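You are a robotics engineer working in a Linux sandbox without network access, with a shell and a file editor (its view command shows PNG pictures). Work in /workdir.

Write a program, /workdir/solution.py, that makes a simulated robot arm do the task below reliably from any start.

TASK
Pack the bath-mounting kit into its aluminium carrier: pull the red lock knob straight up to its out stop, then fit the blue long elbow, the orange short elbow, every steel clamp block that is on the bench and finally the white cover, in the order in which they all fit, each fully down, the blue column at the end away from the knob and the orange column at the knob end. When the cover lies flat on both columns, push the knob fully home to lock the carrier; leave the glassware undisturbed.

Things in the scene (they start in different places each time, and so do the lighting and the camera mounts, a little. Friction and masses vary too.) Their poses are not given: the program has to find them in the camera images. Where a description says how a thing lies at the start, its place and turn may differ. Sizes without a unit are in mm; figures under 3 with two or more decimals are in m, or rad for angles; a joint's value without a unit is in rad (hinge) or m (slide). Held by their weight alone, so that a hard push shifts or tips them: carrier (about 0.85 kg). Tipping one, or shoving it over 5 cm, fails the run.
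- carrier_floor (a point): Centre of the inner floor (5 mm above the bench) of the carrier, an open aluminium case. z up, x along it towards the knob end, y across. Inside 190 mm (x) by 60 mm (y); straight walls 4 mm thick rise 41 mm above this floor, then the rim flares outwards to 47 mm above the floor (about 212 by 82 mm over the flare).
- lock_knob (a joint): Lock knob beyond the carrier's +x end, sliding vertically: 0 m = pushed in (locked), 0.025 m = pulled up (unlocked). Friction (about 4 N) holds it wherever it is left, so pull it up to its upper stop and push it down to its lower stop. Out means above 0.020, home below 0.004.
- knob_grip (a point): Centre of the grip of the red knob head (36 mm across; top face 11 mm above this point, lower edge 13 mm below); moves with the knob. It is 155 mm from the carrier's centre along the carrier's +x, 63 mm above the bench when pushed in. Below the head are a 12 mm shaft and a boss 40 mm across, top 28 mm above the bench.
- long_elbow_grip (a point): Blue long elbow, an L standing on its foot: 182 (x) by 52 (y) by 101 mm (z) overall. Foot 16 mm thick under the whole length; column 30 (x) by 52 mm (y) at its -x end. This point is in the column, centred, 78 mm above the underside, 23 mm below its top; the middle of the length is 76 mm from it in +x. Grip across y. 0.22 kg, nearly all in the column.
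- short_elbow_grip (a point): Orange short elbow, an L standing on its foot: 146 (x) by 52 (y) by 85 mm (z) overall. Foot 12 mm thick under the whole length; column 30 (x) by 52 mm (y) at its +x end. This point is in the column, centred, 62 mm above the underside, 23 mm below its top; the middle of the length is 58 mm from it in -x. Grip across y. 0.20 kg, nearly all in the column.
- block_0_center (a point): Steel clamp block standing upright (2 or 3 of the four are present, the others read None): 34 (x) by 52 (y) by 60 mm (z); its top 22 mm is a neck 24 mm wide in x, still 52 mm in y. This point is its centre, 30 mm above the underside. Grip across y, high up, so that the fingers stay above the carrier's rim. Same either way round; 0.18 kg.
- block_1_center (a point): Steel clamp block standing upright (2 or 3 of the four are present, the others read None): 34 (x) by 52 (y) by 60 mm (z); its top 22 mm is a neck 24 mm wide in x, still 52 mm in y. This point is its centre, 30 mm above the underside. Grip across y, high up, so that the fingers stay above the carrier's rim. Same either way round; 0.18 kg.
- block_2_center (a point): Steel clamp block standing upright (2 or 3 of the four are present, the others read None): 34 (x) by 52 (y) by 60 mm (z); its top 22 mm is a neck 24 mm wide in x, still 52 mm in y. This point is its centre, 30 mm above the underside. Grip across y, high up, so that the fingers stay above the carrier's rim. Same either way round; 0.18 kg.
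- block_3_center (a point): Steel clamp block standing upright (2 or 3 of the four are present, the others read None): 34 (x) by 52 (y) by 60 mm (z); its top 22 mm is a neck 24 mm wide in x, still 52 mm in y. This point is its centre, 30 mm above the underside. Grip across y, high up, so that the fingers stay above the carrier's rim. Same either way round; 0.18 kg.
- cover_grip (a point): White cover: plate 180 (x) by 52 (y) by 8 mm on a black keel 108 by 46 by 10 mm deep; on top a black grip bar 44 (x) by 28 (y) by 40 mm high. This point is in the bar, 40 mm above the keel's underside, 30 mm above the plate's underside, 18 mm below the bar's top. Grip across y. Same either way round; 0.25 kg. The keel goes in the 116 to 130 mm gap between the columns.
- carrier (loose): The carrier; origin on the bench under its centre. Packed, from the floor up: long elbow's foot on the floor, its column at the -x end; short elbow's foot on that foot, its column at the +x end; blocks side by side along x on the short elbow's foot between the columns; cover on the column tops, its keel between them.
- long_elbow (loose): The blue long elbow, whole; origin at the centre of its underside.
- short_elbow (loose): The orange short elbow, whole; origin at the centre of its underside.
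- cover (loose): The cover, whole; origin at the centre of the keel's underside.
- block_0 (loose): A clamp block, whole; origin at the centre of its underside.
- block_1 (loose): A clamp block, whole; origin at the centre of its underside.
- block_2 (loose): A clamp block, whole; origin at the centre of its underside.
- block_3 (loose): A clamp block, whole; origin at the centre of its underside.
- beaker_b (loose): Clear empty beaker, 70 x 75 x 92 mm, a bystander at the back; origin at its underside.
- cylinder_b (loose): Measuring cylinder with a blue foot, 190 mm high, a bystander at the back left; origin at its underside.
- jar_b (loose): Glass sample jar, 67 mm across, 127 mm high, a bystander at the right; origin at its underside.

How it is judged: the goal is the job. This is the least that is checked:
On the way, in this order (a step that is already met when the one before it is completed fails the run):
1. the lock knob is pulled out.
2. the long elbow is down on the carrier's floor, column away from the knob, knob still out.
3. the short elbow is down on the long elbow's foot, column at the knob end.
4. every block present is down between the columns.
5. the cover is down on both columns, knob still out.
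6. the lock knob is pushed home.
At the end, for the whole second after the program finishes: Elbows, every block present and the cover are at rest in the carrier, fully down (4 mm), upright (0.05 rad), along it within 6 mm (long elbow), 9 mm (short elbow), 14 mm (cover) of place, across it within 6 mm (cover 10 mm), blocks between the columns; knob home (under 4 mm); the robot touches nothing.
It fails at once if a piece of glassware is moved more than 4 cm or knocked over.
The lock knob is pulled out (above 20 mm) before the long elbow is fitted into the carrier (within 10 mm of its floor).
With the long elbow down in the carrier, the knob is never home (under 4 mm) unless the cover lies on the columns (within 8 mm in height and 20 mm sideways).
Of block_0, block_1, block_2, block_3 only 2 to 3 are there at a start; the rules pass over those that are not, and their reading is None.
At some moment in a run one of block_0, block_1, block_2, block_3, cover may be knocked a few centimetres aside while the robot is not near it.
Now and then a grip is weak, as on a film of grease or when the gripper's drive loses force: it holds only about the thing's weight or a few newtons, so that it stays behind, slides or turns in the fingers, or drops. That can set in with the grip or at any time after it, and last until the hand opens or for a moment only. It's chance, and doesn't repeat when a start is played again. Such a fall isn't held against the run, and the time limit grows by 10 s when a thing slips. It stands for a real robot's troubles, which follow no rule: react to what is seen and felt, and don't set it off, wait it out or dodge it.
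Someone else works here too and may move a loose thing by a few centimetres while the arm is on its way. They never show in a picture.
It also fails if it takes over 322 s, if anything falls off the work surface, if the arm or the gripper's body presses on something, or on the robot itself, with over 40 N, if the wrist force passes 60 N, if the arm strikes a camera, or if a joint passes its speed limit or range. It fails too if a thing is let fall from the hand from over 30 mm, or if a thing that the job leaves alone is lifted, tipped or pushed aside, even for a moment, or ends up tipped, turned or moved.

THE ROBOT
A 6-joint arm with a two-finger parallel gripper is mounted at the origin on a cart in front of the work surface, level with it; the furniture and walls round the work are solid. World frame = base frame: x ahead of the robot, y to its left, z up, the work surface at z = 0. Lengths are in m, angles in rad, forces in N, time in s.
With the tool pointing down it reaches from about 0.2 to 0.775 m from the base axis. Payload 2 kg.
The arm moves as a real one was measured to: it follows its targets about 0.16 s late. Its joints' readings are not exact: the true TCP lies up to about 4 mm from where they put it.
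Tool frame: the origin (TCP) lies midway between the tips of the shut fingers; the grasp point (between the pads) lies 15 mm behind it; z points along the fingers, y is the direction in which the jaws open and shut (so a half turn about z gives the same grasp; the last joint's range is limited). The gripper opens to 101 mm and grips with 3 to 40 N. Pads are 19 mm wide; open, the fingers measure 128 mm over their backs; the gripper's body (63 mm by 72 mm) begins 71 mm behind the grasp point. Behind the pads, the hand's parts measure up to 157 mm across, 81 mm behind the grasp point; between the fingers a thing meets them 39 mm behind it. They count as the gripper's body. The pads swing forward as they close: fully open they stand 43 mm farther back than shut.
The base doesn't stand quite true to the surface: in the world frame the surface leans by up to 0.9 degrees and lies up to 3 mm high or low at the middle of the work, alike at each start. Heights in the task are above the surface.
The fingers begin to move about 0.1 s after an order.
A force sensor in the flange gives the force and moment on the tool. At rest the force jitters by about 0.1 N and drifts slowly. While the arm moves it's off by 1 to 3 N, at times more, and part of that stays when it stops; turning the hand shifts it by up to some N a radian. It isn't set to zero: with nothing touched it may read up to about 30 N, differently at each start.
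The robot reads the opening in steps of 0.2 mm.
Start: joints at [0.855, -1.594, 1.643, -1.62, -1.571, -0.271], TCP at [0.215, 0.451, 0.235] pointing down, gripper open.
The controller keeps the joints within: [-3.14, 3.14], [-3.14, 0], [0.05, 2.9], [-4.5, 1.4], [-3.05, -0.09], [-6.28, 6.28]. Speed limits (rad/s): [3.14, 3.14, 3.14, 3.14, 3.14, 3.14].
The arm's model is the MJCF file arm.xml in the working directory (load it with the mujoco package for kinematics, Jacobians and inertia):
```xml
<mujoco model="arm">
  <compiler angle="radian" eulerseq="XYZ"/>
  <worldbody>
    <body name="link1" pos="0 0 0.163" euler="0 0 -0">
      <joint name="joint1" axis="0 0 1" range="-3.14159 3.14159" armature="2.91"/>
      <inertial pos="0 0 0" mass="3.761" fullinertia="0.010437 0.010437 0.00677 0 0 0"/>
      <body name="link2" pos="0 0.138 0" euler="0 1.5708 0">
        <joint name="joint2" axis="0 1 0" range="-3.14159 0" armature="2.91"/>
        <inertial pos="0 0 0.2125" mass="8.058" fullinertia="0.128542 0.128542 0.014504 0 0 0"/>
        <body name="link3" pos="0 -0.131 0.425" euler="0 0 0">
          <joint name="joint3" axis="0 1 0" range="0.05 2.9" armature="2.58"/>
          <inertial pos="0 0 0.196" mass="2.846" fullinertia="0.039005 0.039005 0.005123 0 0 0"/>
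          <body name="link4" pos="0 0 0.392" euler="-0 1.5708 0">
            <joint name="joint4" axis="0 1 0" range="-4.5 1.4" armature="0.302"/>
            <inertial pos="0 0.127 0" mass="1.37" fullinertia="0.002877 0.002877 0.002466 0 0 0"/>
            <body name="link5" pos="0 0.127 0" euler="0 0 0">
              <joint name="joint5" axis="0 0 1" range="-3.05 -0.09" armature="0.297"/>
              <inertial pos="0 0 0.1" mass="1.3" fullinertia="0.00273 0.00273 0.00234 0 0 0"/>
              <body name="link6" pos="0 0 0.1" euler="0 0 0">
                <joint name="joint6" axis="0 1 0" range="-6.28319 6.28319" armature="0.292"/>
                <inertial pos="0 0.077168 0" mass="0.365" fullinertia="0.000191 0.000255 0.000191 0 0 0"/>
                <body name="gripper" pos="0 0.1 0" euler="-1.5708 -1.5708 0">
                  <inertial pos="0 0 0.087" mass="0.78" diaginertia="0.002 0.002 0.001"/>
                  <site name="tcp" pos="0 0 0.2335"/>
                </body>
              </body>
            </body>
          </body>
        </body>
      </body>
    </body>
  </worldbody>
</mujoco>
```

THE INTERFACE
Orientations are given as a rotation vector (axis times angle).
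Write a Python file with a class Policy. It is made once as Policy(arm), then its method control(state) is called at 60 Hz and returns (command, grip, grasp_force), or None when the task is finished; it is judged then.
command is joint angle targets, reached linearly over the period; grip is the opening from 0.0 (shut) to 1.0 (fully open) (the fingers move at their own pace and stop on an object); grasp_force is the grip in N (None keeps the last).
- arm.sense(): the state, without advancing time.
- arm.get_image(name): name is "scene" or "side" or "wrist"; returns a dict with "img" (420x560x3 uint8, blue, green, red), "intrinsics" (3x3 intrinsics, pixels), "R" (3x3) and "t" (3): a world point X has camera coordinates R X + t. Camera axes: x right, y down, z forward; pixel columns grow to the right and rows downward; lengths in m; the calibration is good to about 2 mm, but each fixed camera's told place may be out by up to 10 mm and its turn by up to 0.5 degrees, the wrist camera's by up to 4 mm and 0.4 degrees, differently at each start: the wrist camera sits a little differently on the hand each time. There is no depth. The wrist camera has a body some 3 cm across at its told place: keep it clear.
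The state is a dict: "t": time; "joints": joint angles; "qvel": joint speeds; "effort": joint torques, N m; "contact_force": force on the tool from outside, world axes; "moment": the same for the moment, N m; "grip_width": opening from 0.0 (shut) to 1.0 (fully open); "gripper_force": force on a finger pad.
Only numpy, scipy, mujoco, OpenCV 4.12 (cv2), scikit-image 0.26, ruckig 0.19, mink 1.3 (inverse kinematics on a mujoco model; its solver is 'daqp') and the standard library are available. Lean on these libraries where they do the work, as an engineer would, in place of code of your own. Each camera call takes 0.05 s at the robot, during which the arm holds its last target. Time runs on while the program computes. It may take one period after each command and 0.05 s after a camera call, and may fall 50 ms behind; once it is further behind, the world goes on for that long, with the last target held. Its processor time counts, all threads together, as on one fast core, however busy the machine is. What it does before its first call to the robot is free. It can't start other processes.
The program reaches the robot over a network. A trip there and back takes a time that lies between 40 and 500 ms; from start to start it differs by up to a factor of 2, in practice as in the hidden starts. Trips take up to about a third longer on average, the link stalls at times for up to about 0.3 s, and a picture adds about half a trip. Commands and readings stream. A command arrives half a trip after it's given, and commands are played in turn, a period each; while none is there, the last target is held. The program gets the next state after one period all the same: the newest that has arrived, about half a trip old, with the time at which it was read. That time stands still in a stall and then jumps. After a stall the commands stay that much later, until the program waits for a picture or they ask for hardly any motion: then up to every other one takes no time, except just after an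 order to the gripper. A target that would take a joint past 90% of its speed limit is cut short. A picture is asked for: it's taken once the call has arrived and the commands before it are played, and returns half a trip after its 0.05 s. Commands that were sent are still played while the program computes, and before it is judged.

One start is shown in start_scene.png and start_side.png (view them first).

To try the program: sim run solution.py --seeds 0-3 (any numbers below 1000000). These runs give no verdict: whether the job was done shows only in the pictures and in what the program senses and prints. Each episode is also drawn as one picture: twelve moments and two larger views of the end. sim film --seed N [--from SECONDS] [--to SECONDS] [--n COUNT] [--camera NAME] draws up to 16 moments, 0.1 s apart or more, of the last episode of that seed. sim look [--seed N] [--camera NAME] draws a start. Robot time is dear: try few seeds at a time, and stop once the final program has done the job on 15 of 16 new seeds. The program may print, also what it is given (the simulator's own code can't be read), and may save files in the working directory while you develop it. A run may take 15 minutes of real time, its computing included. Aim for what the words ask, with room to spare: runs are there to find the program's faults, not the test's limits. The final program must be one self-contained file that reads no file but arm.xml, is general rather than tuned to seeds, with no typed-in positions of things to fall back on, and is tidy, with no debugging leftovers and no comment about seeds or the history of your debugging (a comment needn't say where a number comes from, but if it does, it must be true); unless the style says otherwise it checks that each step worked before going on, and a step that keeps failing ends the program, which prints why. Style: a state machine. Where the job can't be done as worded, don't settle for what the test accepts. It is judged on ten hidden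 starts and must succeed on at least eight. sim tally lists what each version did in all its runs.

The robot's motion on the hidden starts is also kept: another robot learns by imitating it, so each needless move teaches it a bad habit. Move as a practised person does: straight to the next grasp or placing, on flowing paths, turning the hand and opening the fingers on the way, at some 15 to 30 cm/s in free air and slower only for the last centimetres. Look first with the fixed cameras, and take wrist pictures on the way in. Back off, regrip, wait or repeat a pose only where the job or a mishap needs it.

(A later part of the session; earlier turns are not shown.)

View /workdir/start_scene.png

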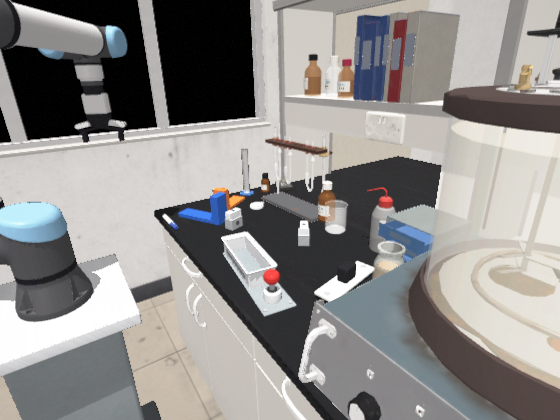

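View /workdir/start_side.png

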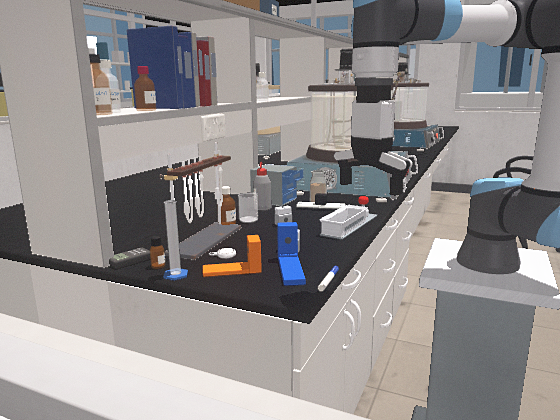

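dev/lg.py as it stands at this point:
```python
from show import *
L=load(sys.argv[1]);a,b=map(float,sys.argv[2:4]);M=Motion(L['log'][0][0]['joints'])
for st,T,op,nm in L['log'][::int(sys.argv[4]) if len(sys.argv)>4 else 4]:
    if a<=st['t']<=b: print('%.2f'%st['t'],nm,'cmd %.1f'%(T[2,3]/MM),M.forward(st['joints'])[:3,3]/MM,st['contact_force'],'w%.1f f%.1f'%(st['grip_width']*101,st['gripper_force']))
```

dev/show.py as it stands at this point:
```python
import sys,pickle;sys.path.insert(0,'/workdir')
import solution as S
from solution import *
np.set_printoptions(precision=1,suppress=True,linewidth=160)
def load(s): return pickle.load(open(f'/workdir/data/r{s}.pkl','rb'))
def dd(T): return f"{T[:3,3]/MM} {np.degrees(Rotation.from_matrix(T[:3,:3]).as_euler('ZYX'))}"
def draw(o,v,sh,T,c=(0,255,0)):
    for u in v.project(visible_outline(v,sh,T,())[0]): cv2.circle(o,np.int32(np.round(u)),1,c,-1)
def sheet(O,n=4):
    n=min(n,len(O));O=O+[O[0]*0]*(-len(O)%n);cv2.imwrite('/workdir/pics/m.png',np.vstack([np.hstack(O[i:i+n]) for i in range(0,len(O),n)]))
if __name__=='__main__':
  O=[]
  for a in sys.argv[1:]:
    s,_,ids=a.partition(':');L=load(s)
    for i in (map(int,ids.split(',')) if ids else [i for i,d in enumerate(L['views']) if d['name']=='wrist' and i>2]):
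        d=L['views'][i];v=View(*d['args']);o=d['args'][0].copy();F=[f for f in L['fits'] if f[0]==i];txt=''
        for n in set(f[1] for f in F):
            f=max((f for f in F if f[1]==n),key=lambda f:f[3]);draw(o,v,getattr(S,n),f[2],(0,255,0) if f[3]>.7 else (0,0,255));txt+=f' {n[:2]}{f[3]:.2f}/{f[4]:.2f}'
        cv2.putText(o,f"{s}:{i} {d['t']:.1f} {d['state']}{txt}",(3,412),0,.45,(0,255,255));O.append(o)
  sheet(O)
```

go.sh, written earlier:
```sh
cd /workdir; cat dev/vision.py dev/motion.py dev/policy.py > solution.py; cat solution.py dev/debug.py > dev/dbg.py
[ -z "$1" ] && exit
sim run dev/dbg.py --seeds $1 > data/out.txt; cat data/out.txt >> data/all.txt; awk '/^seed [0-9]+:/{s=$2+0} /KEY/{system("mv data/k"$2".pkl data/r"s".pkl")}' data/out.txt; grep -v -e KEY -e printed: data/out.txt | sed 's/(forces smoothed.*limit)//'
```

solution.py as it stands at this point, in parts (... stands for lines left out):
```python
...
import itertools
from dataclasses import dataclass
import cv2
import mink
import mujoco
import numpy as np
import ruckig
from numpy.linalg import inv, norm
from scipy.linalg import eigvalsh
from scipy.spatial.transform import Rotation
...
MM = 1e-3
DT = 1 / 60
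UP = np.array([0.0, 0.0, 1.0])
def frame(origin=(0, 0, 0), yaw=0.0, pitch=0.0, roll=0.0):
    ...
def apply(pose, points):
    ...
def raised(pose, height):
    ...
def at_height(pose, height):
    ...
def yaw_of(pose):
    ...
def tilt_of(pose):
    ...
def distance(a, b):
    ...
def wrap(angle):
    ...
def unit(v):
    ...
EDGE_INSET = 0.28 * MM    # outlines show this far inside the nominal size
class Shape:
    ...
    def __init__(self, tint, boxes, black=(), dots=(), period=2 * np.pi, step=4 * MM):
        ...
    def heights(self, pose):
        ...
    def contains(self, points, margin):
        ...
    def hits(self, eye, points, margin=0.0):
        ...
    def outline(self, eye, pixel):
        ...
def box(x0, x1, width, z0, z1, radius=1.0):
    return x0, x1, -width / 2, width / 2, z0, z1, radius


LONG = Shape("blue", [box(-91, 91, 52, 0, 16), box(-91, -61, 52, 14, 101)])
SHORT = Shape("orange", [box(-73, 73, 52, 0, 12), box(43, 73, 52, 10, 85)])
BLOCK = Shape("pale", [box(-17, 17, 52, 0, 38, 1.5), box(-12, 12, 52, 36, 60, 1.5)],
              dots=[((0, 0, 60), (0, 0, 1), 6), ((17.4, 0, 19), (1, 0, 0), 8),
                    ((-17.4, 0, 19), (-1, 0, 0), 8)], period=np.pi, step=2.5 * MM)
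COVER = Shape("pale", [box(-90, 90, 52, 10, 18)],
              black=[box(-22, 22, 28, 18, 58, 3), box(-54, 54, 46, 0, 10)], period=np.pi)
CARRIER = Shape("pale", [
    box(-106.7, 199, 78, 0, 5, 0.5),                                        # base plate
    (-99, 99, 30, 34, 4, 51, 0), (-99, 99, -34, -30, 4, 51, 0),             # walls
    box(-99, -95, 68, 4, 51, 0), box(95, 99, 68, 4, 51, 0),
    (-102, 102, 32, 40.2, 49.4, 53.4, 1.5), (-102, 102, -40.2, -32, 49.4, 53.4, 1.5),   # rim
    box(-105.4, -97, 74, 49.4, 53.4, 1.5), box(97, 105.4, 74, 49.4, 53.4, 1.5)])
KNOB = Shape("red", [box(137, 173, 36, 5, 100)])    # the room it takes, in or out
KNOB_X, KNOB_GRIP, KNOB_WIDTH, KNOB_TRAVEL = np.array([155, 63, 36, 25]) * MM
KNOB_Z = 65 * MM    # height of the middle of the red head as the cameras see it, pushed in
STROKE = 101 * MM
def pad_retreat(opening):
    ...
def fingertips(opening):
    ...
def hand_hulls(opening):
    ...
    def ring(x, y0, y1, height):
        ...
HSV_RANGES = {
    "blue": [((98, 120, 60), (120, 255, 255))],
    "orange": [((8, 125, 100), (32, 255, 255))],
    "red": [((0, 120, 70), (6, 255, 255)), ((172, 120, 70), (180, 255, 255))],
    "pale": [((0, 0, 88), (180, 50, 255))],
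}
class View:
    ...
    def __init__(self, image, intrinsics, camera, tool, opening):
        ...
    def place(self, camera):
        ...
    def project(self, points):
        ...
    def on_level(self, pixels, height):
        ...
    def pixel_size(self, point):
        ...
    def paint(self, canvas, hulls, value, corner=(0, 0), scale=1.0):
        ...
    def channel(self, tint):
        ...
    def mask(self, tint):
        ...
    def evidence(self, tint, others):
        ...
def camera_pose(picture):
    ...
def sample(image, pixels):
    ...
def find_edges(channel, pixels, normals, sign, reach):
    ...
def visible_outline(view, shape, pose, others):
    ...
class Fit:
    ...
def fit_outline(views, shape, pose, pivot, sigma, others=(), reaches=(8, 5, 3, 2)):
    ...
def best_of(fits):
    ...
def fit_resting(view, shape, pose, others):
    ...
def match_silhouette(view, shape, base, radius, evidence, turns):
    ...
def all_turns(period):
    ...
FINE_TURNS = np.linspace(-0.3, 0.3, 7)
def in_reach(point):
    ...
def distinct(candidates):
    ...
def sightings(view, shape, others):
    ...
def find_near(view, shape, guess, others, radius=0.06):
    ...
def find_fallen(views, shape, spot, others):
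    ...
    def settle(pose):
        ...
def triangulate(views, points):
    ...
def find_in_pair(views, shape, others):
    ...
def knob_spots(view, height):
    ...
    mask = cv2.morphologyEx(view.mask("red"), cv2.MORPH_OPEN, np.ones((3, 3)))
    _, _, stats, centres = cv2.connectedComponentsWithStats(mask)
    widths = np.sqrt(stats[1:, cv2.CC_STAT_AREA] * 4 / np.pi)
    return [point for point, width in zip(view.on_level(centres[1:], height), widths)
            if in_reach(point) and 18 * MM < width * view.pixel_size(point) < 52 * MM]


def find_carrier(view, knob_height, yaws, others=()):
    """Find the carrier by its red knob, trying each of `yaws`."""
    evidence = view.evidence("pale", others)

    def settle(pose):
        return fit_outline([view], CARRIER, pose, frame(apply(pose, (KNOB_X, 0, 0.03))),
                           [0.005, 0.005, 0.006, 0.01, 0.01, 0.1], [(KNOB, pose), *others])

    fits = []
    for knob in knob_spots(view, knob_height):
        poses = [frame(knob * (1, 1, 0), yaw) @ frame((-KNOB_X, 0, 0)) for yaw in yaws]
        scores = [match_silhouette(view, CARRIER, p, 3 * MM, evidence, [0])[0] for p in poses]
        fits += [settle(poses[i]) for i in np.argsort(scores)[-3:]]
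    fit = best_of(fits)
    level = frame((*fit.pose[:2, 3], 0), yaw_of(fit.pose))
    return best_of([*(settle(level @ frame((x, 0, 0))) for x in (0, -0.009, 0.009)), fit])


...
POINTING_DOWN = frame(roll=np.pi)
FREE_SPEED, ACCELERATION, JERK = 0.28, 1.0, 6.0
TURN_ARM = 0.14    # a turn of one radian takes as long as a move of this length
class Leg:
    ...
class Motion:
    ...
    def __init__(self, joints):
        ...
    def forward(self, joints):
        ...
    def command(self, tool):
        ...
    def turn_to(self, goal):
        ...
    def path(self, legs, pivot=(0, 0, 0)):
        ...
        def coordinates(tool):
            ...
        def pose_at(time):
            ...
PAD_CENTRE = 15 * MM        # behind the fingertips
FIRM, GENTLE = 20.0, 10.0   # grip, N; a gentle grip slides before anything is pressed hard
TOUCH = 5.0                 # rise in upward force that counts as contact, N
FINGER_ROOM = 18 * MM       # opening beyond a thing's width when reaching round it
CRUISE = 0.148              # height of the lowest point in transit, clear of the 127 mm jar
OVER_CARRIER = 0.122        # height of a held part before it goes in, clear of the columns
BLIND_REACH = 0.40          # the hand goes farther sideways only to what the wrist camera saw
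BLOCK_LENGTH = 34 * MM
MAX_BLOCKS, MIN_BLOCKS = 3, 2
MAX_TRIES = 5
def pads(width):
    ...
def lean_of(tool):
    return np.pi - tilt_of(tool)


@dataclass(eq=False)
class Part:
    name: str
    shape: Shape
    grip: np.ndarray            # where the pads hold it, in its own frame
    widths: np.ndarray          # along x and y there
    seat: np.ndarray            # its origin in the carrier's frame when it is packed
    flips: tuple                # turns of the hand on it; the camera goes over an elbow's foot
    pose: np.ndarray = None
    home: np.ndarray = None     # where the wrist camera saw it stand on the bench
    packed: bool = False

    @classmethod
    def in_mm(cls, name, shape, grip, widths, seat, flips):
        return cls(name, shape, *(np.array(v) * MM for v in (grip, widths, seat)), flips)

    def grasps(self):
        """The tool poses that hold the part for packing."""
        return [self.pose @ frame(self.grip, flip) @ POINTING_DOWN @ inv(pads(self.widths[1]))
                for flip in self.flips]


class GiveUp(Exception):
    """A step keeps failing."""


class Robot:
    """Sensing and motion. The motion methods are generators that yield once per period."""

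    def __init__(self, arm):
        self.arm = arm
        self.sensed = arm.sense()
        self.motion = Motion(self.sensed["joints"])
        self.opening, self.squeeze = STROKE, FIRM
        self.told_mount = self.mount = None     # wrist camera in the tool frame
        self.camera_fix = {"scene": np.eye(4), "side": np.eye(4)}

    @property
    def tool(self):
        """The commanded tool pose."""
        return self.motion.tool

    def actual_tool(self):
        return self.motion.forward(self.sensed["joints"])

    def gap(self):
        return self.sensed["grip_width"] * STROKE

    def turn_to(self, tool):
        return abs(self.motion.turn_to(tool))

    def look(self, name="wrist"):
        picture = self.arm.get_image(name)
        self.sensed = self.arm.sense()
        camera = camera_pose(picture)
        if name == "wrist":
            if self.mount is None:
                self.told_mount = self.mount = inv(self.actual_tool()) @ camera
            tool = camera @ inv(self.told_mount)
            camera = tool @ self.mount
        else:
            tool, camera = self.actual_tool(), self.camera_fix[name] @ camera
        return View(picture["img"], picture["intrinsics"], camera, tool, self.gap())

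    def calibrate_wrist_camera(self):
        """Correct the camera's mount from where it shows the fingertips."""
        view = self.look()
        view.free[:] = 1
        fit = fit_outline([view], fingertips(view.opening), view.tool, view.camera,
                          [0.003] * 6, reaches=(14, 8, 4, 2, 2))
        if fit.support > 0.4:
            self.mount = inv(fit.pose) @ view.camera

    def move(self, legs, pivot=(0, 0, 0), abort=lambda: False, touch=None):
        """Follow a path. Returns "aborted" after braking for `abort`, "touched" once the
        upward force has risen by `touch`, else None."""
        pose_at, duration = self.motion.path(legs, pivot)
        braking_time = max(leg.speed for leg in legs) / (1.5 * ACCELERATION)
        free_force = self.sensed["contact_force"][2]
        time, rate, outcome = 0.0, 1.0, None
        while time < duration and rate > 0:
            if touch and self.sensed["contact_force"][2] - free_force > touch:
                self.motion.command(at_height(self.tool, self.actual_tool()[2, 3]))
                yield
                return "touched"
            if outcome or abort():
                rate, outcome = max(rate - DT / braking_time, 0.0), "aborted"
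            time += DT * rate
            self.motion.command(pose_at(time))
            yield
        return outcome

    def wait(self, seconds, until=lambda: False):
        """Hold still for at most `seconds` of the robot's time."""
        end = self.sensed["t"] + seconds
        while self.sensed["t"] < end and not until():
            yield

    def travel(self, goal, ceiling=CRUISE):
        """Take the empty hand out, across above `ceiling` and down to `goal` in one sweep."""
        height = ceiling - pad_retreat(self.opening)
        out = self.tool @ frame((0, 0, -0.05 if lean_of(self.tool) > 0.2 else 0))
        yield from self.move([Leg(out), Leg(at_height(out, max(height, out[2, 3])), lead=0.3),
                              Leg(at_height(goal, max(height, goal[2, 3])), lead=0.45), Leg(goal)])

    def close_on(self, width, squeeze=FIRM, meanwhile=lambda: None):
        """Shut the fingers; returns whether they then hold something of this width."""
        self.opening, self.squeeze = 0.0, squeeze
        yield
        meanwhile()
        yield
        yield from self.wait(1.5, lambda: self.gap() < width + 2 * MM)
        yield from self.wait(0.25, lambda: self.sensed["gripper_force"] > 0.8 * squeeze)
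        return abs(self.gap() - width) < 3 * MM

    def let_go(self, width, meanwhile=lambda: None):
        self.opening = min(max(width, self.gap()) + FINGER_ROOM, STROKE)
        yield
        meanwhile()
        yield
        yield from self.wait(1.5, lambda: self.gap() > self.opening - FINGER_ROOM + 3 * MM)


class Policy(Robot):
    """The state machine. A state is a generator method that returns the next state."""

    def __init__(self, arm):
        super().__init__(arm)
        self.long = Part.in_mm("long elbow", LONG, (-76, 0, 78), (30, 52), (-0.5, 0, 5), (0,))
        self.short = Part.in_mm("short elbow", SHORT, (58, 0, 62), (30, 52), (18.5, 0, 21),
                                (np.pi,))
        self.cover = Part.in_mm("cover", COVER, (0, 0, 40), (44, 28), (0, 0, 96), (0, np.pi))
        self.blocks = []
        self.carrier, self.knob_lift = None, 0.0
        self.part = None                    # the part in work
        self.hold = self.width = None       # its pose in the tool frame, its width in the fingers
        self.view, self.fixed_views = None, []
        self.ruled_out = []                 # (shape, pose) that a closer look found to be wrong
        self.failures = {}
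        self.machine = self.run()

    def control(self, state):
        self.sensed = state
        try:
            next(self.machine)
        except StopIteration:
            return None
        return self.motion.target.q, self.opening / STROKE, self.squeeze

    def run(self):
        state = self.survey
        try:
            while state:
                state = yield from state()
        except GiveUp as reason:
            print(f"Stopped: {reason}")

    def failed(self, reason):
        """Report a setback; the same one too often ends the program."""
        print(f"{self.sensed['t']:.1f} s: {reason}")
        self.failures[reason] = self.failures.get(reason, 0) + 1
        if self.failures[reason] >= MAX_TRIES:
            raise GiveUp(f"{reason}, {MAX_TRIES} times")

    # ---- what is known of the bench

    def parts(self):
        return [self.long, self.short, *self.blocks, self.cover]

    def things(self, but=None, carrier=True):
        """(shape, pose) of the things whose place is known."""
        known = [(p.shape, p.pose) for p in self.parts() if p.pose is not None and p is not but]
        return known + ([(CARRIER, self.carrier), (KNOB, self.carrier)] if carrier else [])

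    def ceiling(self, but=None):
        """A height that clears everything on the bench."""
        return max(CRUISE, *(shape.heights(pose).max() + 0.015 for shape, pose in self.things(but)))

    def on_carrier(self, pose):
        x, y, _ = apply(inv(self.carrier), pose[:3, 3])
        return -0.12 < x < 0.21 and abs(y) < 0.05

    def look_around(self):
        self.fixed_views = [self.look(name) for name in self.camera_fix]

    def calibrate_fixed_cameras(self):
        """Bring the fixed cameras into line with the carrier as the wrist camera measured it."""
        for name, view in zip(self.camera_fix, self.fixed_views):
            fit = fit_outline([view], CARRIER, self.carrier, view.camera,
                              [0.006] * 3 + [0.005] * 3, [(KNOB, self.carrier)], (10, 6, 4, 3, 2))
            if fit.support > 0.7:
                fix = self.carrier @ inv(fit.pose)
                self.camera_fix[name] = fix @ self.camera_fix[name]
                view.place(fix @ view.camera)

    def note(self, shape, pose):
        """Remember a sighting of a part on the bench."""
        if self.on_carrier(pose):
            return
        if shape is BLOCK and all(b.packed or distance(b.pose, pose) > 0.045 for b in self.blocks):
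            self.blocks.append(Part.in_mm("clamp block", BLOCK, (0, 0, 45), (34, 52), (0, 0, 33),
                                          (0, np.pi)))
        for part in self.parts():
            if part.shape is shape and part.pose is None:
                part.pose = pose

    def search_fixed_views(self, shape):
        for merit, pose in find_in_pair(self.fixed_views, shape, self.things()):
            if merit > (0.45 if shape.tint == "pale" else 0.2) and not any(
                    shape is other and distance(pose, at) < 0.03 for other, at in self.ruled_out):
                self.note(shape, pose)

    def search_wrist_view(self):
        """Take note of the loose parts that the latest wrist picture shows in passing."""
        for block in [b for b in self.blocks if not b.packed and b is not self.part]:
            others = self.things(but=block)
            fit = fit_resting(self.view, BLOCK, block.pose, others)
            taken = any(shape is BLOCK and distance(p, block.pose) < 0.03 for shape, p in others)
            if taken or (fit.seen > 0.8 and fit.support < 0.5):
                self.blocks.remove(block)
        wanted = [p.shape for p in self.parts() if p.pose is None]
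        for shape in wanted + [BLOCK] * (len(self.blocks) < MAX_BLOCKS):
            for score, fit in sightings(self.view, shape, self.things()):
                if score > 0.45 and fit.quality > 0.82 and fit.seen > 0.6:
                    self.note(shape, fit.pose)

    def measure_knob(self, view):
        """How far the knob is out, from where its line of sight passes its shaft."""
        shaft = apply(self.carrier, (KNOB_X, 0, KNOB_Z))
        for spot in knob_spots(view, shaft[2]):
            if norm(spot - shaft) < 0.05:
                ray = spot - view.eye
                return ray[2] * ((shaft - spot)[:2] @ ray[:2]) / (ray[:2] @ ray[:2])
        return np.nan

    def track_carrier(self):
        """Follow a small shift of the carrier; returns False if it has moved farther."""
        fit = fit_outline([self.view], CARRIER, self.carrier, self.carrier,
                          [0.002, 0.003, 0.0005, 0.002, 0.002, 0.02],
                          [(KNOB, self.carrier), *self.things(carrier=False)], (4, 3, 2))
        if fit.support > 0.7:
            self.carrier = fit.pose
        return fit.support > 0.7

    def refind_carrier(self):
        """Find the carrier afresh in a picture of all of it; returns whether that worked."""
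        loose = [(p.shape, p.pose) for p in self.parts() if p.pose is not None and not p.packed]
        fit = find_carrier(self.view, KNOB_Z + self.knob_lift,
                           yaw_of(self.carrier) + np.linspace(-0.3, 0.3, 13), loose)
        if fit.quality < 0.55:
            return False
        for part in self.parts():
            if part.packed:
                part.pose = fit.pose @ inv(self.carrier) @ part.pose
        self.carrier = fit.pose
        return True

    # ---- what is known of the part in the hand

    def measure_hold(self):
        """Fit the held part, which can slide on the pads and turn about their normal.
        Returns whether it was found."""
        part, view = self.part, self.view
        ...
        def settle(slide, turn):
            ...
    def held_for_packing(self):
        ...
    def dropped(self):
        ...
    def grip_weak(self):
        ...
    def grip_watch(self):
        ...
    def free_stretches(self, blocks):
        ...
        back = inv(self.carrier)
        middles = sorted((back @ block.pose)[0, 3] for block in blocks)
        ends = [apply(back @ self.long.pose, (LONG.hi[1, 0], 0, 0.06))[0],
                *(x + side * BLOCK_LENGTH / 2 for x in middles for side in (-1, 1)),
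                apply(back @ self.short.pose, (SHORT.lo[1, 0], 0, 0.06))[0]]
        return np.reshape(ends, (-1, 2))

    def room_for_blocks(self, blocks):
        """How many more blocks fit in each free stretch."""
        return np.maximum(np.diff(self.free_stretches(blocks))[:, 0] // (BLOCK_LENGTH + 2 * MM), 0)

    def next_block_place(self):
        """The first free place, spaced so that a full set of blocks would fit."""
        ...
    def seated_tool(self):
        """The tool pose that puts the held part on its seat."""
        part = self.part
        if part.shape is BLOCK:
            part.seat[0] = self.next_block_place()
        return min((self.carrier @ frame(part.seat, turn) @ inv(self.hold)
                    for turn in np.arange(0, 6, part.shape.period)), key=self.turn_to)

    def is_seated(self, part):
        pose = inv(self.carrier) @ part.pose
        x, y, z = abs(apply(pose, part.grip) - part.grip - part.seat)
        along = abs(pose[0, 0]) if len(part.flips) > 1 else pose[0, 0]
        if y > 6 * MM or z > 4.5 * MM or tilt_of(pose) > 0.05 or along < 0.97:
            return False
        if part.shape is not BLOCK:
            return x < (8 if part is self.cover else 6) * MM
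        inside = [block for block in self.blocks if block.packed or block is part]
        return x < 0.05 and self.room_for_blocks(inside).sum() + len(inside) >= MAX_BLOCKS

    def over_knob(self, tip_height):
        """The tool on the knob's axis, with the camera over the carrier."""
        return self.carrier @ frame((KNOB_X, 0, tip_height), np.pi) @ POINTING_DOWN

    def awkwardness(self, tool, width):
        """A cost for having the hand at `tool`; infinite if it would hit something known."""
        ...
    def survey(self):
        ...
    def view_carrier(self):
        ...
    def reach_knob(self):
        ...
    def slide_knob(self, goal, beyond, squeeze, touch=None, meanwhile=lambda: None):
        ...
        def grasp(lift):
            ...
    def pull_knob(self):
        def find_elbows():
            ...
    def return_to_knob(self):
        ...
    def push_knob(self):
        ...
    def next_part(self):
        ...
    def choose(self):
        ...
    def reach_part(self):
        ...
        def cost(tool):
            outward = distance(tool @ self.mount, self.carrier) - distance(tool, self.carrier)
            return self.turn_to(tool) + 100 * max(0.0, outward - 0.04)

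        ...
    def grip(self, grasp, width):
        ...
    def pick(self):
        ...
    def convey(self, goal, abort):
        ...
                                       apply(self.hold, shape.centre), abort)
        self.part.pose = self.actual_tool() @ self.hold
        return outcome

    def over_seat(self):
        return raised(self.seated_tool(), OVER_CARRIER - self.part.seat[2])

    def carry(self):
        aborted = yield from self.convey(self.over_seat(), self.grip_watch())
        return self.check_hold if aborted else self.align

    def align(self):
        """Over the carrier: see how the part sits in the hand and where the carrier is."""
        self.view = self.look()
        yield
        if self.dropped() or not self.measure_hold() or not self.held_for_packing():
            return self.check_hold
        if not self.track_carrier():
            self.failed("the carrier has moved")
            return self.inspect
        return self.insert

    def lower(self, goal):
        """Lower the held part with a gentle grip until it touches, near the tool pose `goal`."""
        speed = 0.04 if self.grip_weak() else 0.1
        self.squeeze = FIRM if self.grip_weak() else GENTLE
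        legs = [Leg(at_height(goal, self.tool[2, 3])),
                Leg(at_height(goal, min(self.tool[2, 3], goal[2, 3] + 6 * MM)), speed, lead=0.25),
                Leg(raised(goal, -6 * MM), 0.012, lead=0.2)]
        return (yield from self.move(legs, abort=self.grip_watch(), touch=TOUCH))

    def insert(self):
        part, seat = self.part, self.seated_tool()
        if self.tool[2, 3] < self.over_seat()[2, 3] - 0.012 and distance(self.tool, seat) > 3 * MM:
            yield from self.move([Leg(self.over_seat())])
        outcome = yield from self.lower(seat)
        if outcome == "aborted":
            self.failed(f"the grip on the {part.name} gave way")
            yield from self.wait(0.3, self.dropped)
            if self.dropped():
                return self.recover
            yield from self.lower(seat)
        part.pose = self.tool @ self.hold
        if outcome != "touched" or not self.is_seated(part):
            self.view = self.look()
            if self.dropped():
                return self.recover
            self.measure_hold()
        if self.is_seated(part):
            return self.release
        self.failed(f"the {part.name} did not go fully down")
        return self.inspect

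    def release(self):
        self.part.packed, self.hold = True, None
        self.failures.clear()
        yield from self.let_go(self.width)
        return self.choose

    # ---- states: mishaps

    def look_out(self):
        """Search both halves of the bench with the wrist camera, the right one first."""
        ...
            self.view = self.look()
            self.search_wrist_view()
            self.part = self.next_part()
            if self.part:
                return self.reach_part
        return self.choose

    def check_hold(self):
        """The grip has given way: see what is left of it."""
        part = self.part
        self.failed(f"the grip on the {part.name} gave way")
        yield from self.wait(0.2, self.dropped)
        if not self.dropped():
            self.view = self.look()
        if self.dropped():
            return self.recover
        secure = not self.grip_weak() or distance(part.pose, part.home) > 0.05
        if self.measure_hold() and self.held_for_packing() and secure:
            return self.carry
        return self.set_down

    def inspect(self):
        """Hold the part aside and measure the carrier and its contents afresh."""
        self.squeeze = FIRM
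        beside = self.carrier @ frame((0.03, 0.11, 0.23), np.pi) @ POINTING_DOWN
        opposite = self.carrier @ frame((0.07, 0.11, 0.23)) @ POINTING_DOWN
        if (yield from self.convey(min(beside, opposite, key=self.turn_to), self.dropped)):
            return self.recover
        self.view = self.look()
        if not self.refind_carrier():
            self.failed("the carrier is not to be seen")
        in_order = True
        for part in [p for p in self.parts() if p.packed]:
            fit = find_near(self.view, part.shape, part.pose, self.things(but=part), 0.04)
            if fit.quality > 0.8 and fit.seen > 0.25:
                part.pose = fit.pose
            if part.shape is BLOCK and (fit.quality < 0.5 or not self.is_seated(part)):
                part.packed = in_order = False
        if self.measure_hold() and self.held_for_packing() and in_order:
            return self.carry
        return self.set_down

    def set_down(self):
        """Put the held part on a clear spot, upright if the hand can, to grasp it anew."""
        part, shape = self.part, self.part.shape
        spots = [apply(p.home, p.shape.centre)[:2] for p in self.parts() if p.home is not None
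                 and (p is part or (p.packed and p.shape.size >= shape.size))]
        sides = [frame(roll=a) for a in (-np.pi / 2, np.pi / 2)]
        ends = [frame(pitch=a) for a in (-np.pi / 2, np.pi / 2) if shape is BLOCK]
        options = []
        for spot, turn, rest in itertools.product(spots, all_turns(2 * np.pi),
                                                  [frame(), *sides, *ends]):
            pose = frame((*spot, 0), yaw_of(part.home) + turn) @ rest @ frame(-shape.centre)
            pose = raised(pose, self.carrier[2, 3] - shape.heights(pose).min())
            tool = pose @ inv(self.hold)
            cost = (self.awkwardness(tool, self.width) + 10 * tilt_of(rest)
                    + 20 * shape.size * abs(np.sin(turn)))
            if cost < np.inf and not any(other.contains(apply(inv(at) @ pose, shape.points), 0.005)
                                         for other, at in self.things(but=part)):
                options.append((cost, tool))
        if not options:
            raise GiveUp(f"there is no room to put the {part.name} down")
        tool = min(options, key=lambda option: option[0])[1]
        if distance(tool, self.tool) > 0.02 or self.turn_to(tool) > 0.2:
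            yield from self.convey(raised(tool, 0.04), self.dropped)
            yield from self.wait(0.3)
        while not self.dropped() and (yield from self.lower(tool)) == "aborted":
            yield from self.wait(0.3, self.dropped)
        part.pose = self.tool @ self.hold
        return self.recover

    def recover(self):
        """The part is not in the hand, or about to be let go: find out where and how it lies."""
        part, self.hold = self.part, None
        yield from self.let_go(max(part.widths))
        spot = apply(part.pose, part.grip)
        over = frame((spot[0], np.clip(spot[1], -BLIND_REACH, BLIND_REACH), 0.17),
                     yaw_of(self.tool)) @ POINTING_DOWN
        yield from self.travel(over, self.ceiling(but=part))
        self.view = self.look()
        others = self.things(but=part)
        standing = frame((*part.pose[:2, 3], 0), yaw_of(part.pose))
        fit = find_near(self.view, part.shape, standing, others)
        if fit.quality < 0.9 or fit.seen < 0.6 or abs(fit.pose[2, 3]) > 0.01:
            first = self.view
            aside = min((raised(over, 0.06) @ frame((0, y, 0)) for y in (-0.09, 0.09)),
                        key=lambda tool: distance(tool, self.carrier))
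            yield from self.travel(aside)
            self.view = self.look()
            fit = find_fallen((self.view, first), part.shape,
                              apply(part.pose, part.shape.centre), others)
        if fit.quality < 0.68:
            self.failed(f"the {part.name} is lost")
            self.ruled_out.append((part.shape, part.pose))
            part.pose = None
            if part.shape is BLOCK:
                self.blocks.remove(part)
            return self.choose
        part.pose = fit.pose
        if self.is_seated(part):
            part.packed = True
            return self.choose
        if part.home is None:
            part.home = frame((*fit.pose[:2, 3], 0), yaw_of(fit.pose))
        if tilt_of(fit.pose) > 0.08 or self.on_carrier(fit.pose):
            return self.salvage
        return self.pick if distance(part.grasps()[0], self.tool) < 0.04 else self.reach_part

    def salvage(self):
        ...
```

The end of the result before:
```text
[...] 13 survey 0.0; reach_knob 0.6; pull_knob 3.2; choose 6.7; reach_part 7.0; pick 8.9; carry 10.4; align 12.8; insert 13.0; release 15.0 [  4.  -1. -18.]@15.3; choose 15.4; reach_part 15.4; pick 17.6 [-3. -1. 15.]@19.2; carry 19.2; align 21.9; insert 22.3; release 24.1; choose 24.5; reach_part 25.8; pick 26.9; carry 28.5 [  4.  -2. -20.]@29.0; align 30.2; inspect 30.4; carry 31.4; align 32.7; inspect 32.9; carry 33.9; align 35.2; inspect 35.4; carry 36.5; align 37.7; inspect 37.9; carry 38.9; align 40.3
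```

```bash
cd /workdir; python dev/lg.py 7 31.5 34 4; cat > dev/t12.py <<'E'
from show import *
SH={'long elbow':LONG,'short elbow':SHORT,'cover':COVER,'clamp block':BLOCK};O=[]
for s,i in ((9,11),(9,12),(9,7),(7,15),(7,23),(7,24),(7,25),(7,31)):
    L=load(s);d=L['views'][i];v=View(*d['args']);T=d['carrier'];oth=[(KNOB,T)]+[(SH[n],v.tool@d['hold'] if c else P) for n,P,pk,c in d['parts'] if P is not None]
    p,o,sg,_=visible_outline(v,CARRIER,T,oth);im=v.image.copy()
    for u in v.project(p): cv2.circle(im,np.int32(u.round()),1,(0,0,255),-1)
    O.append(im)
sheet(O)
E
python dev/t12.py
```

View /workdir/pics/m.png

```text
31.51 pick cmd 23.6 [639.9  33.9  23.8] [-2.  -3.4  0.4] w53.3 f0.0
31.58 carry cmd 23.9 [640.   33.9  23.9] [-2.7 -3.2  4.2] w51.7 f23.4
31.64 carry cmd 25.9 [640.1  33.9  23.9] [-2.6 -2.9  4.7] w51.7 f23.4
31.72 carry cmd 31.5 [640.   33.9  23.9] [-1.7 -3.5  2.6] w51.7 f23.1
31.77 carry cmd 41.3 [639.9  33.9  23.9] [-1.7 -3.5 -0.9] w51.9 f11.4
31.85 carry cmd 50.6 [639.7  33.9  25.3] [-2.  -3.  -1.3] w51.9 f10.0
31.91 carry cmd 55.8 [639.6  34.   28.5] [-2.  -2.6 -1.8] w51.9 f9.4
31.98 check_hold cmd 56.3 [639.7  33.9  36. ] [-2.3 -3.2 -1.4] w51.9 f8.6
32.05 check_hold cmd 56.3 [639.9  33.9  44. ] [-2.4 -3.  -0. ] w51.7 f9.7
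32.11 check_hold cmd 56.3 [640.1  33.9  49.7] [-2.6 -3.3  0.9] w51.7 f9.9
32.18 set_down cmd 56.3 [640.1  33.9  53.7] [-2.3 -2.9 -0.2] w51.5 f9.9
32.76 set_down cmd 56.8 [639.9  33.9  56.2] [-2.4 -3.2 -0.6] w51.1 f9.9
32.83 set_down cmd 59.6 [639.9  33.9  56.2] [-2.  -2.9 -0.5] w51.1 f9.9
32.89 set_down cmd 66.3 [639.9  33.9  56.2] [-2.1 -3.  -0.9] w51.1 f9.9
32.96 set_down cmd 77.4 [639.8  33.9  56.7] [-3.8 -1.2 21. ] w49.3 f13.9
33.02 set_down cmd 89.0 [641.   33.7  59.9] [-3.3 -4.8 16.5] w40.1 f9.9
33.08 set_down cmd 96.0 [640.6  33.5  64.2] [-4.8 -6.4 13.3] w29.8 f9.6
33.15 set_down cmd 97.4 [640.2  33.6  71.3] [-2.2 -4.   0.1] w16.6 f0.2
33.22 set_down cmd 97.4 [640.   33.8  80.1] [-2.2 -3.2  0.6] w3.1 f0.0
33.28 set_down cmd 97.4 [640.2  33.8  88.4] [-2.  -3.4  1. ] w0.0 f0.0
33.36 set_down cmd 97.4 [640.2  33.9  93.9] [-1.5 -3.2  0.5] w-0.0 f0.0
33.42 set_down cmd 97.4 [640.1  33.9  95.7] [-1.3 -3.   0.3] w-0.0 f0.0
33.48 recover cmd 97.4 [640.   33.9  96.7] [-1.8 -3.2  0.2] w-0.0 f0.0
33.56 recover cmd 97.4 [640.   33.9  97.1] [-1.7 -3.  -0.1] w-0.0 f0.0
33.62 recover cmd 97.4 [639.9  33.9  97.3] [-2.2 -3.4  0.1] w-0.0 f0.0
33.68 recover cmd 97.4 [639.9  33.9  97.3] [-2.3 -3.3  0.1] w2.0 f0.0
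33.75 recover cmd 97.4 [639.9  33.9  97.3] [-1.9 -3.3  0.2] w10.4 f0.0
33.82 recover cmd 97.4 [639.9  33.9  97.4] [-2.1 -3.6  0. ] w18.8 f0.0
33.89 recover cmd 97.4 [639.9  33.9  97.4] [-1.8 -3.5 -0. ] w28.4 f0.0
33.96 recover cmd 97.4 [639.9  33.9  97.4] [-2.  -3.6  0.3] w36.8 f0.0
```

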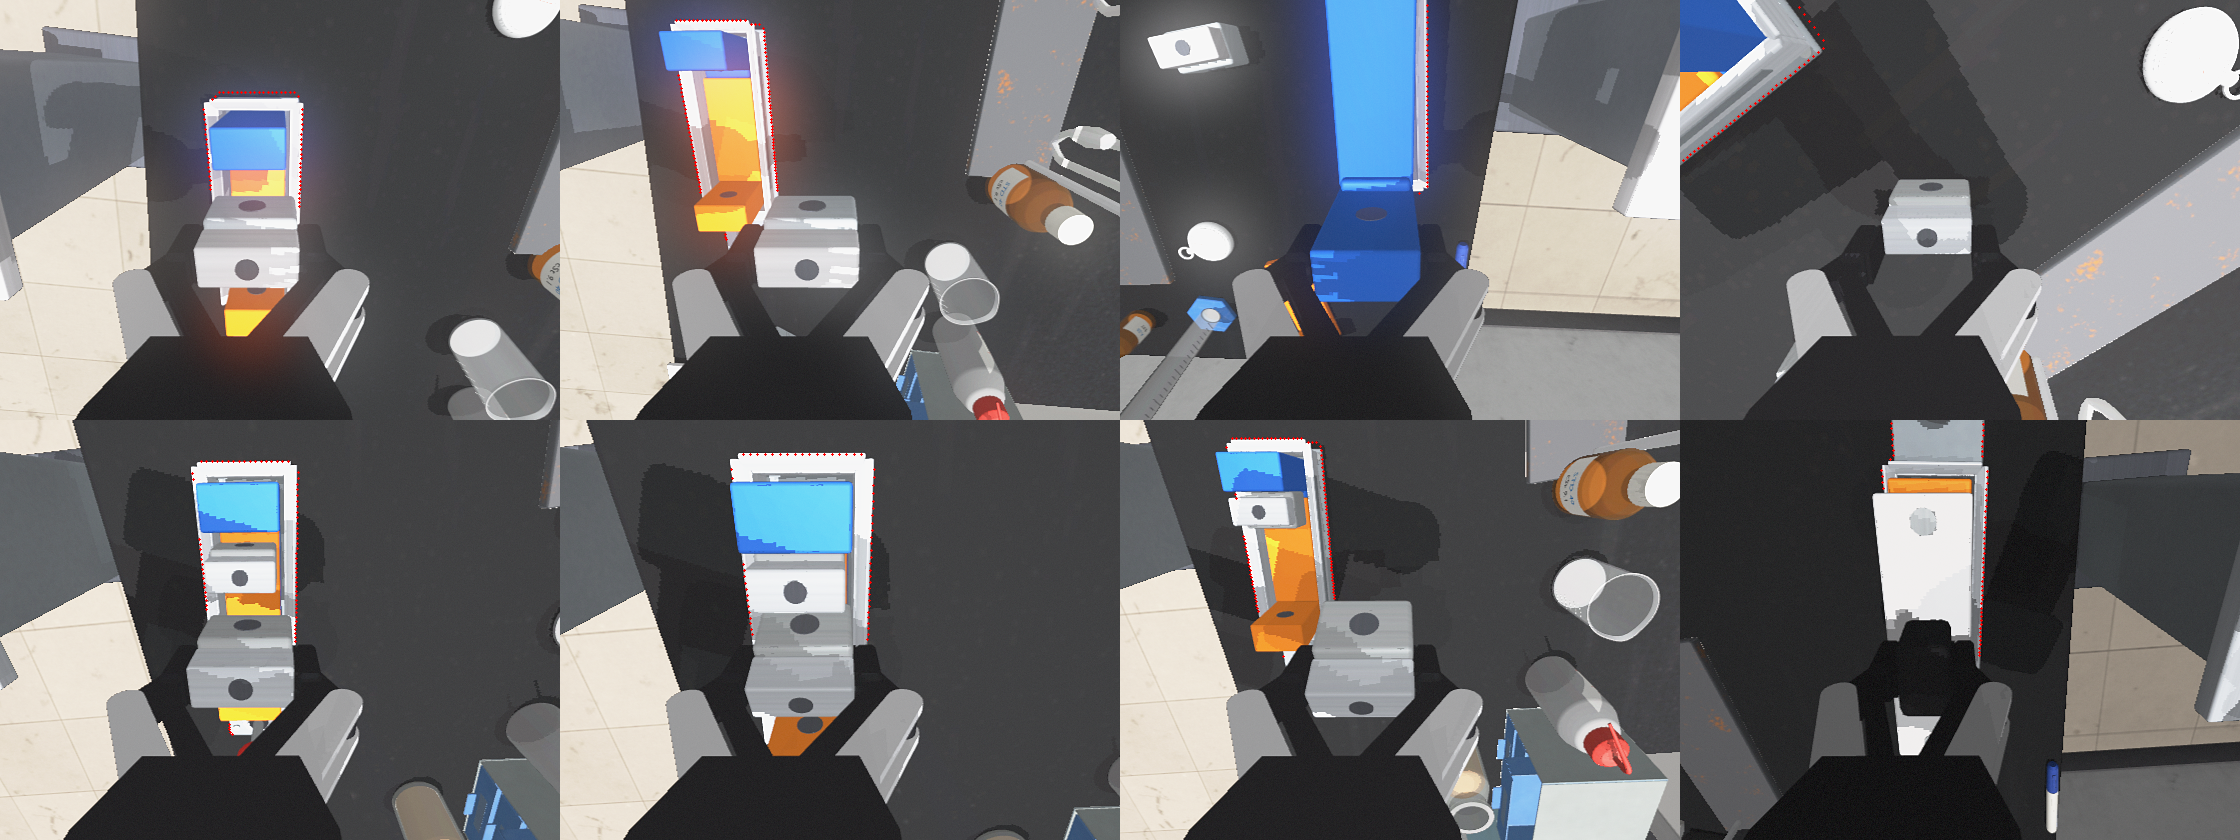

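```bash
cd /workdir; cat > dev/ed.py <<'E'
class Ed:
    def __init__(s,f): s.f='/workdir/dev/'+f+'.py'; s.s=open(s.f).read()
    def rep(s,a,b):
        assert s.s.count(a)==1,(s.s.count(a),a); s.s=s.s.replace(a,b); s.save()
    def cut(s,a,b,new):
        i=s.s.index(a); j=s.s.index(b,i) if b else len(s.s); s.s=s.s[:i]+new+s.s[j:]; s.save()
    def save(s): open(s.f,'w').write(s.s)
E
cd dev; python - <<'E'
from ed import Ed
v=Ed('vision');v.rep("box(-106.7,","box(-102.1,")
v.rep('''yaws, others=()):
    """Find the carrier by its red knob, trying each of `yaws`."""''','''yaws, others=(), guess=None):
    """Find the carrier by its red knob, trying each of `yaws`, or else near `guess`."""''')
v.rep('''    fit = best_of(fits)
    level''','''    if guess is not None and best_of(fits).quality < 0.8:
        _, pose = match_silhouette(view, CARRIER, guess, 0.05, evidence, FINE_TURNS / 2)
        fits += [settle(guess), settle(pose)]
    fit = best_of(fits)
    level''')
p=Ed('policy')
p.cut("        loose = [(p.shape, p.pose) for p in self.parts() if p.pose is not None and not p.packed]","        for part in self.parts():\n            if part.packed","""        fit = find_carrier(self.view, KNOB_Z + self.knob_lift,
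                           yaw_of(self.carrier) + np.linspace(-0.3, 0.3, 13),
                           self.things(carrier=False), self.carrier)
        if fit.quality < 0.65:
            return False
""")
p.cut("    def room_for_blocks","    def is_seated",'''    def block_places(self):
        """Where along the carrier the next block goes in and where it ends up, or None if
        there is no room. They differ if it has to nudge a displaced block back."""
        packed = [block for block in self.blocks if block.packed]
        stretches = self.free_stretches(packed)
        spacing = (np.ptp(stretches) - MAX_BLOCKS * BLOCK_LENGTH) / (MAX_BLOCKS + 1)
        widest = np.diff(stretches).argmax()
        start, end = stretches[widest]
        if end - start < BLOCK_LENGTH + 3 * MM:
            return None
        entry = min(start + spacing + BLOCK_LENGTH / 2, (start + end) / 2)
        to_come = min(len(self.blocks), MAX_BLOCKS) - len(packed) - 1
        shortfall = entry + BLOCK_LENGTH / 2 + to_come * (BLOCK_LENGTH + 2 * spacing) - end
        if not to_come or shortfall < 4 * MM:
            return entry, entry
        return (entry, entry - shortfall) if widest else None

    def seats(self):
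        """The part's packed poses: two if it is the same either way round."""
        part = self.part
        return [self.carrier @ frame(part.seat, turn) for turn in (0, np.pi)[:len(part.flips)]]

    def seated_tools(self, hold):
        """The tool poses that seat the part. The camera has to look over blocks already in."""
        tools = [seat @ inv(hold) for seat in self.seats()]
        if self.part.shape is BLOCK and any(block.packed for block in self.blocks):
            return [min(tools, key=lambda tool: tool[:3, 0] @ self.carrier[:3, 0])]
        return tools

    def seated_tool(self):
        return min(self.seated_tools(self.hold), key=self.turn_to)

''')
p.cut("        if part.shape is not BLOCK:\n            return x <","    def over_knob",'''        return part.shape is BLOCK or x < (8 if part is self.cover else 6) * MM

''')
p.rep("    # ---- what is known of the part in the hand",'''    def track_packed_blocks(self):
        """Measure the packed blocks that are in sight: they may have been knocked along."""
        for block in [b for b in self.blocks if b.packed]:
            others = self.things(but=block)

            def settle(shift):
                pose = frame(self.carrier[:3, 0] * shift) @ block.pose
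                return fit_outline([self.view], BLOCK, pose, pose,
                                   [0.004, 0.002, 0.001, 0.005, 0.005, 0.05], others, (5, 3, 2))

            fit = settle(0)
            if fit.quality < 0.8:
                fit = best_of(f for f in map(settle, np.arange(-12, 49, 6) * MM) if f.seen > 0.2
                              and all(distance(f.pose, pose) > 0.025
                                      for shape, pose in others if shape is BLOCK))
            if fit.quality > 0.7 and fit.seen > 0.2:
                block.pose = fit.pose

    # ---- what is known of the part in the hand''')
p.rep("            return self.turn_to(tool) + 100 * max(0.0, outward - 0.04)","""            onward = min(abs(wrap(yaw_of(seated) - yaw_of(tool)))
                         for seated in self.seated_tools(inv(tool) @ part.pose))
            return self.turn_to(tool) + 1.2 * onward + 200 * max(0.0, outward - 0.04)""")
p.rep("    def carry(self):\n","    def carry(self):\n        if self.part.shape is BLOCK and (places := self.block_places()):\n            self.part.seat[0] = places[0]\n")
p.rep('''            return self.inspect
        return self.insert
''','''            return self.inspect
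        if self.part.shape is BLOCK:
            self.track_packed_blocks()
            if not (places := self.block_places()):
                self.failed("a packed block is in the way")
                max((block for block in self.blocks if block.packed),
                    key=lambda block: block.pose[:3, 3] @ self.carrier[:3, 0]).packed = False
                return self.set_down
            self.part.seat[0] = places[0]
            if places[1] != places[0]:
                return self.nudge
        return self.insert
''')
p.rep("    def check_hold(self):",'''    def nudge(self):
        """Lower the block beside one that was knocked along, and slide that back with it."""
        entry = raised(self.seated_tool(), 7 * MM)
        self.squeeze = GENTLE
        outcome = yield from self.move([Leg(at_height(entry, self.tool[2, 3])),
                                        Leg(entry, 0.1, lead=0.25)],
                                       abort=self.grip_watch(), touch=TOUCH)
        if outcome:
            self.failed("the clamp block did not go in")
            return self.inspect
        self.part.seat[0] = self.block_places()[1]
        self.squeeze = FIRM
        yield from self.move([Leg(raised(self.seated_tool(), 7 * MM), 0.04)])
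        return self.insert

    def check_hold(self):''')
p.cut("        secure = not self.grip_weak()","    def inspect",'''        found = self.measure_hold()
        if distance(part.pose, part.home) < 0.02 and tilt_of(part.pose) < 0.3:
            gap = part.shape.heights(part.pose).min() - part.home[2, 3]
            if self.grip_weak() or not self.held_for_packing():
                if gap > 5 * MM:
                    yield from self.lower_fully(raised(self.tool, -gap))
                return self.recover
        return self.carry if found and self.held_for_packing() else self.set_down

''')
p.rep('''        while not self.dropped() and (yield from self.lower(tool)) == "aborted":
            yield from self.wait(0.3, self.dropped)
        part.pose = self.tool @ self.hold
''','''        yield from self.lower_fully(tool)
''')
p.cut("    def lower(self","    def release",'''    def lower(self, goal):
        """Lower the held part with a gentle grip until it touches, near the tool pose `goal`.
        Returns whether it touched with the grip sound all the way."""
        sound = not self.grip_weak()
        while not self.dropped():
            self.squeeze = GENTLE if sound else FIRM
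            nearly = at_height(goal, min(self.tool[2, 3], goal[2, 3] + 6 * MM))
            legs = [Leg(at_height(goal, self.tool[2, 3])),
                    Leg(nearly, 0.1 if sound else 0.04, lead=0.25),
                    Leg(raised(goal, -6 * MM), 0.012, lead=0.2)]
            outcome = yield from self.move(legs, abort=self.grip_watch() if sound else self.dropped,
                                           touch=TOUCH)
            self.part.pose = self.tool @ self.hold
            if outcome != "aborted":
                return sound and outcome == "touched"
            sound = False
            self.failed(f"the grip on the {self.part.name} gave way")
            yield from self.wait(0.3, self.dropped)
        return False

    def insert(self):
        part = self.part
        if not (yield from self.lower(self.seated_tool())) or not self.is_seated(part):
            if not self.dropped():
                self.view = self.look()
            if self.dropped():
                return self.recover
            self.measure_hold()
        if self.is_seated(part):
            return self.release
        self.failed(f"the {part.name} did not go fully down")
        return self.inspect

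''')
p.s=p.s.replace("lower_fully","lower");p.save()
p.cut("        in_order = True","    def set_down",'''        for part in (self.long, self.short):
            if part.packed:
                fit = fit_resting(self.view, part.shape, part.pose, self.things(but=part))
                if fit.quality > 0.8:
                    part.pose = fit.pose
        self.track_packed_blocks()
        upset = [block for block in self.blocks if block.packed
                 and (fit := fit_resting(self.view, BLOCK, block.pose, self.things(but=block)))
                 .seen > 0.2 and fit.quality < 0.4]
        for block in upset:
            block.packed = False
        if self.measure_hold() and self.held_for_packing() and not upset:
            return self.carry
        return self.set_down

''')
p.rep('''        upset = [block for block in self.blocks if block.packed
                 and (fit := fit_resting(self.view, BLOCK, block.pose, self.things(but=block)))
                 .seen > 0.2 and fit.quality < 0.4]
        for block in upset:
            block.packed = False
        if self.measure_hold() and self.held_for_packing() and not upset:''','''        in_order = True
        for block in [b for b in self.blocks if b.packed]:
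            fit = fit_resting(self.view, BLOCK, block.pose, self.things(but=block))
            if fit.seen > 0.2 and fit.quality < 0.4:
                block.packed = in_order = False
        if self.measure_hold() and self.held_for_packing() and in_order:''')
p.rep('''spots = [apply(p.home, p.shape.centre)[:2] for p''','''spots = [p.home for p''')
p.rep('''            pose = frame((*spot, 0), yaw_of(part.home) + turn) @ rest @ frame(-shape.centre)
            pose = raised(pose, self.carrier[2, 3] - shape.heights(pose).min())''','''            pose = spot @ frame(yaw=turn) @ rest @ frame(-shape.centre)
            pose = raised(pose, spot[2, 3] - shape.heights(pose).min())''')
p.cut("        spot = apply(part.pose, part.grip)","            first = self.view",'''        others = self.things(but=part)
        standing = frame((*part.pose[:2, 3], self.carrier[2, 3]), yaw_of(part.pose))
        over = frame((*apply(part.pose, part.grip)[:2], 0.17), yaw_of(self.tool)) @ POINTING_DOWN
        over[1, 3] = np.clip(over[1, 3], -BLIND_REACH, BLIND_REACH)
        for tool in (self.tool, over):
            if tool is over:
                yield from self.travel(over, self.ceiling(but=part))
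            self.view = self.look()
            fit = find_near(self.view, part.shape, standing, others)
            if fit.quality > 0.88 and fit.seen > 0.5 and abs(fit.pose - standing)[2, 3] < 0.009:
                break
        else:
''')
p.rep("distance(part.grasps()[0], self.tool) < 0.04 else self.reach_part","within_grasp else self.reach_part")
p.rep("        return self.pick if within","""        grasp = min(part.grasps(), key=self.turn_to)
        above = self.tool[2, 3] > grasp[2, 3] + 0.07
        within_grasp = (distance(grasp, self.tool) < (0.06 if above else 0.008)
                        and self.turn_to(grasp) < 0.2 and lean_of(self.tool) < 0.2)
        return self.pick if within""")
E
cd ..; bash dev/go.sh 7,9,13,12 | grep -v drawn
```

```text
seed 7: stopped at 15.92 s: the arm or the gripper's body pressed on something with over 40 N (gripper body on long_elbow_c1) (15.92 s, 1.54 s of it while the program computed)
  peaks : {'wrist_N': 32.25, 'joint_speed': 0.75}
      v7 hold long elbow 0.76 1.00 [-11.   -0.1  -9.7] [ 0.1  8.8 -0. ]
    12.8 s: the grip on the long elbow gave way
      v8 hold long elbow 0.79 1.00 [ 0.4 -0.  -0.7] [ 0.  -0.4  0. ]
      13.2 v8 check_hold -> carry [472.1 -44.7 115. ] [-95.1   7.9   0.2]
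      v9 hold long elbow 0.79 1.00 [ 0.2  0.1 -0.2] [ 0.1 -0.4  0. ]
      not seated long elbow [-0.2  0.2 45.8] [ 0.  0. -0.]
seed 9: ran (69.37 s, 4.72 s of it while the program computed)
  peaks : {'wrist_N': 25.72, 'joint_speed': 0.61}; upsets: ['long_elbow was moved 22 mm at 8.2 s', 'cover knocked at 40.4 s']
      v11 hold clamp block 0.82 0.93 [-0.5 -0.1  1.2] [-0.   0.7 -0. ]
    35.2 s: the grip on the clamp block gave way
      v16 hold clamp block 0.28 1.00 [ -0.5   0.2 -17.1] [ 0. -1.  0.]
      35.7 v16 check_hold -> recover [ 555.6 -109.2    7.4] [ 1.3 -0.9 -0.1]
      not seated clamp block [138.   85.8   1.6] [85.2  0.1 -0. ]
      36.4 v17 recover -> pick [ 556.1 -109.1    5.3] [ 1.6 -0.1 -0.2]
    51.8 s: the cover is not where it was seen
    54.1 s: the cover is lost
      54.1 v24 recover -> choose False
    The kit is packed and locked.
    k-0.1 k24.6 h1.00 c0.73 [lo -0.4] h1.00 c1.00 [sh 2.5] h0.82 c0.97 h0.87 [cl -2.3] h0.28 [cl -31.4] h0.98 c1.00 [cl 0.0] h0.93 c1.00 [cl -1.3] h1.00 c1.00 [co 1.6] c1.00 k23.7 k0.6
seed 13: ran (34.37 s, 2.77 s of it while the program computed)
  peaks : {'wrist_N': 24.72, 'joint_speed': 0.6}; upsets: ['long_elbow was moved 32 mm at 2.0 s']
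    20.1 s: the grip on the short elbow gave way
      20.1 v8 check_hold -> recover [455.  353.7  62.5] [34.  -0.  -0.3]
      not seated short elbow [-442.2  -15.6    0.1] [128.7  -0.    0.1]
      20.9 v9 recover -> pick [454.4 353.8   1.3] [34.3 -0.1 -0.3]
    33.0 s: a packed block is in the way
    Traceback (most recent call last):
      File "/workdir/dev/dbg.py", line 1495, in run
        state=yield from state()
              ^^^^^^^^^^^^^^^^^^
      File "/workdir/dev/dbg.py", line 1232, in align
        max((block for block in self.blocks if block.packed),
        ~~~^^^^^^^^^^^^^^^^^^^^^^^^^^^^^^^^^^^^^^^^^^^^^^^^^^
    ValueError: max() iterable argument is empty
    
    k-0.7 k24.1 h1.00 c0.82 [lo -0.2] [sh -20.9] h1.00 c1.00 [sh 1.6] h1.00 c1.00
seed 12: ran (56.46 s, 3.26 s of it while the program computed)
  peaks : {'wrist_N': 24.46, 'joint_speed': 0.64}; upsets: ['block_0 knocked at 15.6 s']
      v17 hold cover 0.75 0.78 [0.4 0.1 0.6] [-0.   0.3  0. ]
    The kit is packed and locked.
    k-2.6 k22.2 h1.00 c1.00 [lo 0.1] h1.00 c1.00 [sh 0.7] h0.98 c1.00 [cl -0.7] h0.98 c1.00 [cl -0.4] h0.75 c1.00 [co 1.0] c1.00 k22.7 k-1.6
4 run
```

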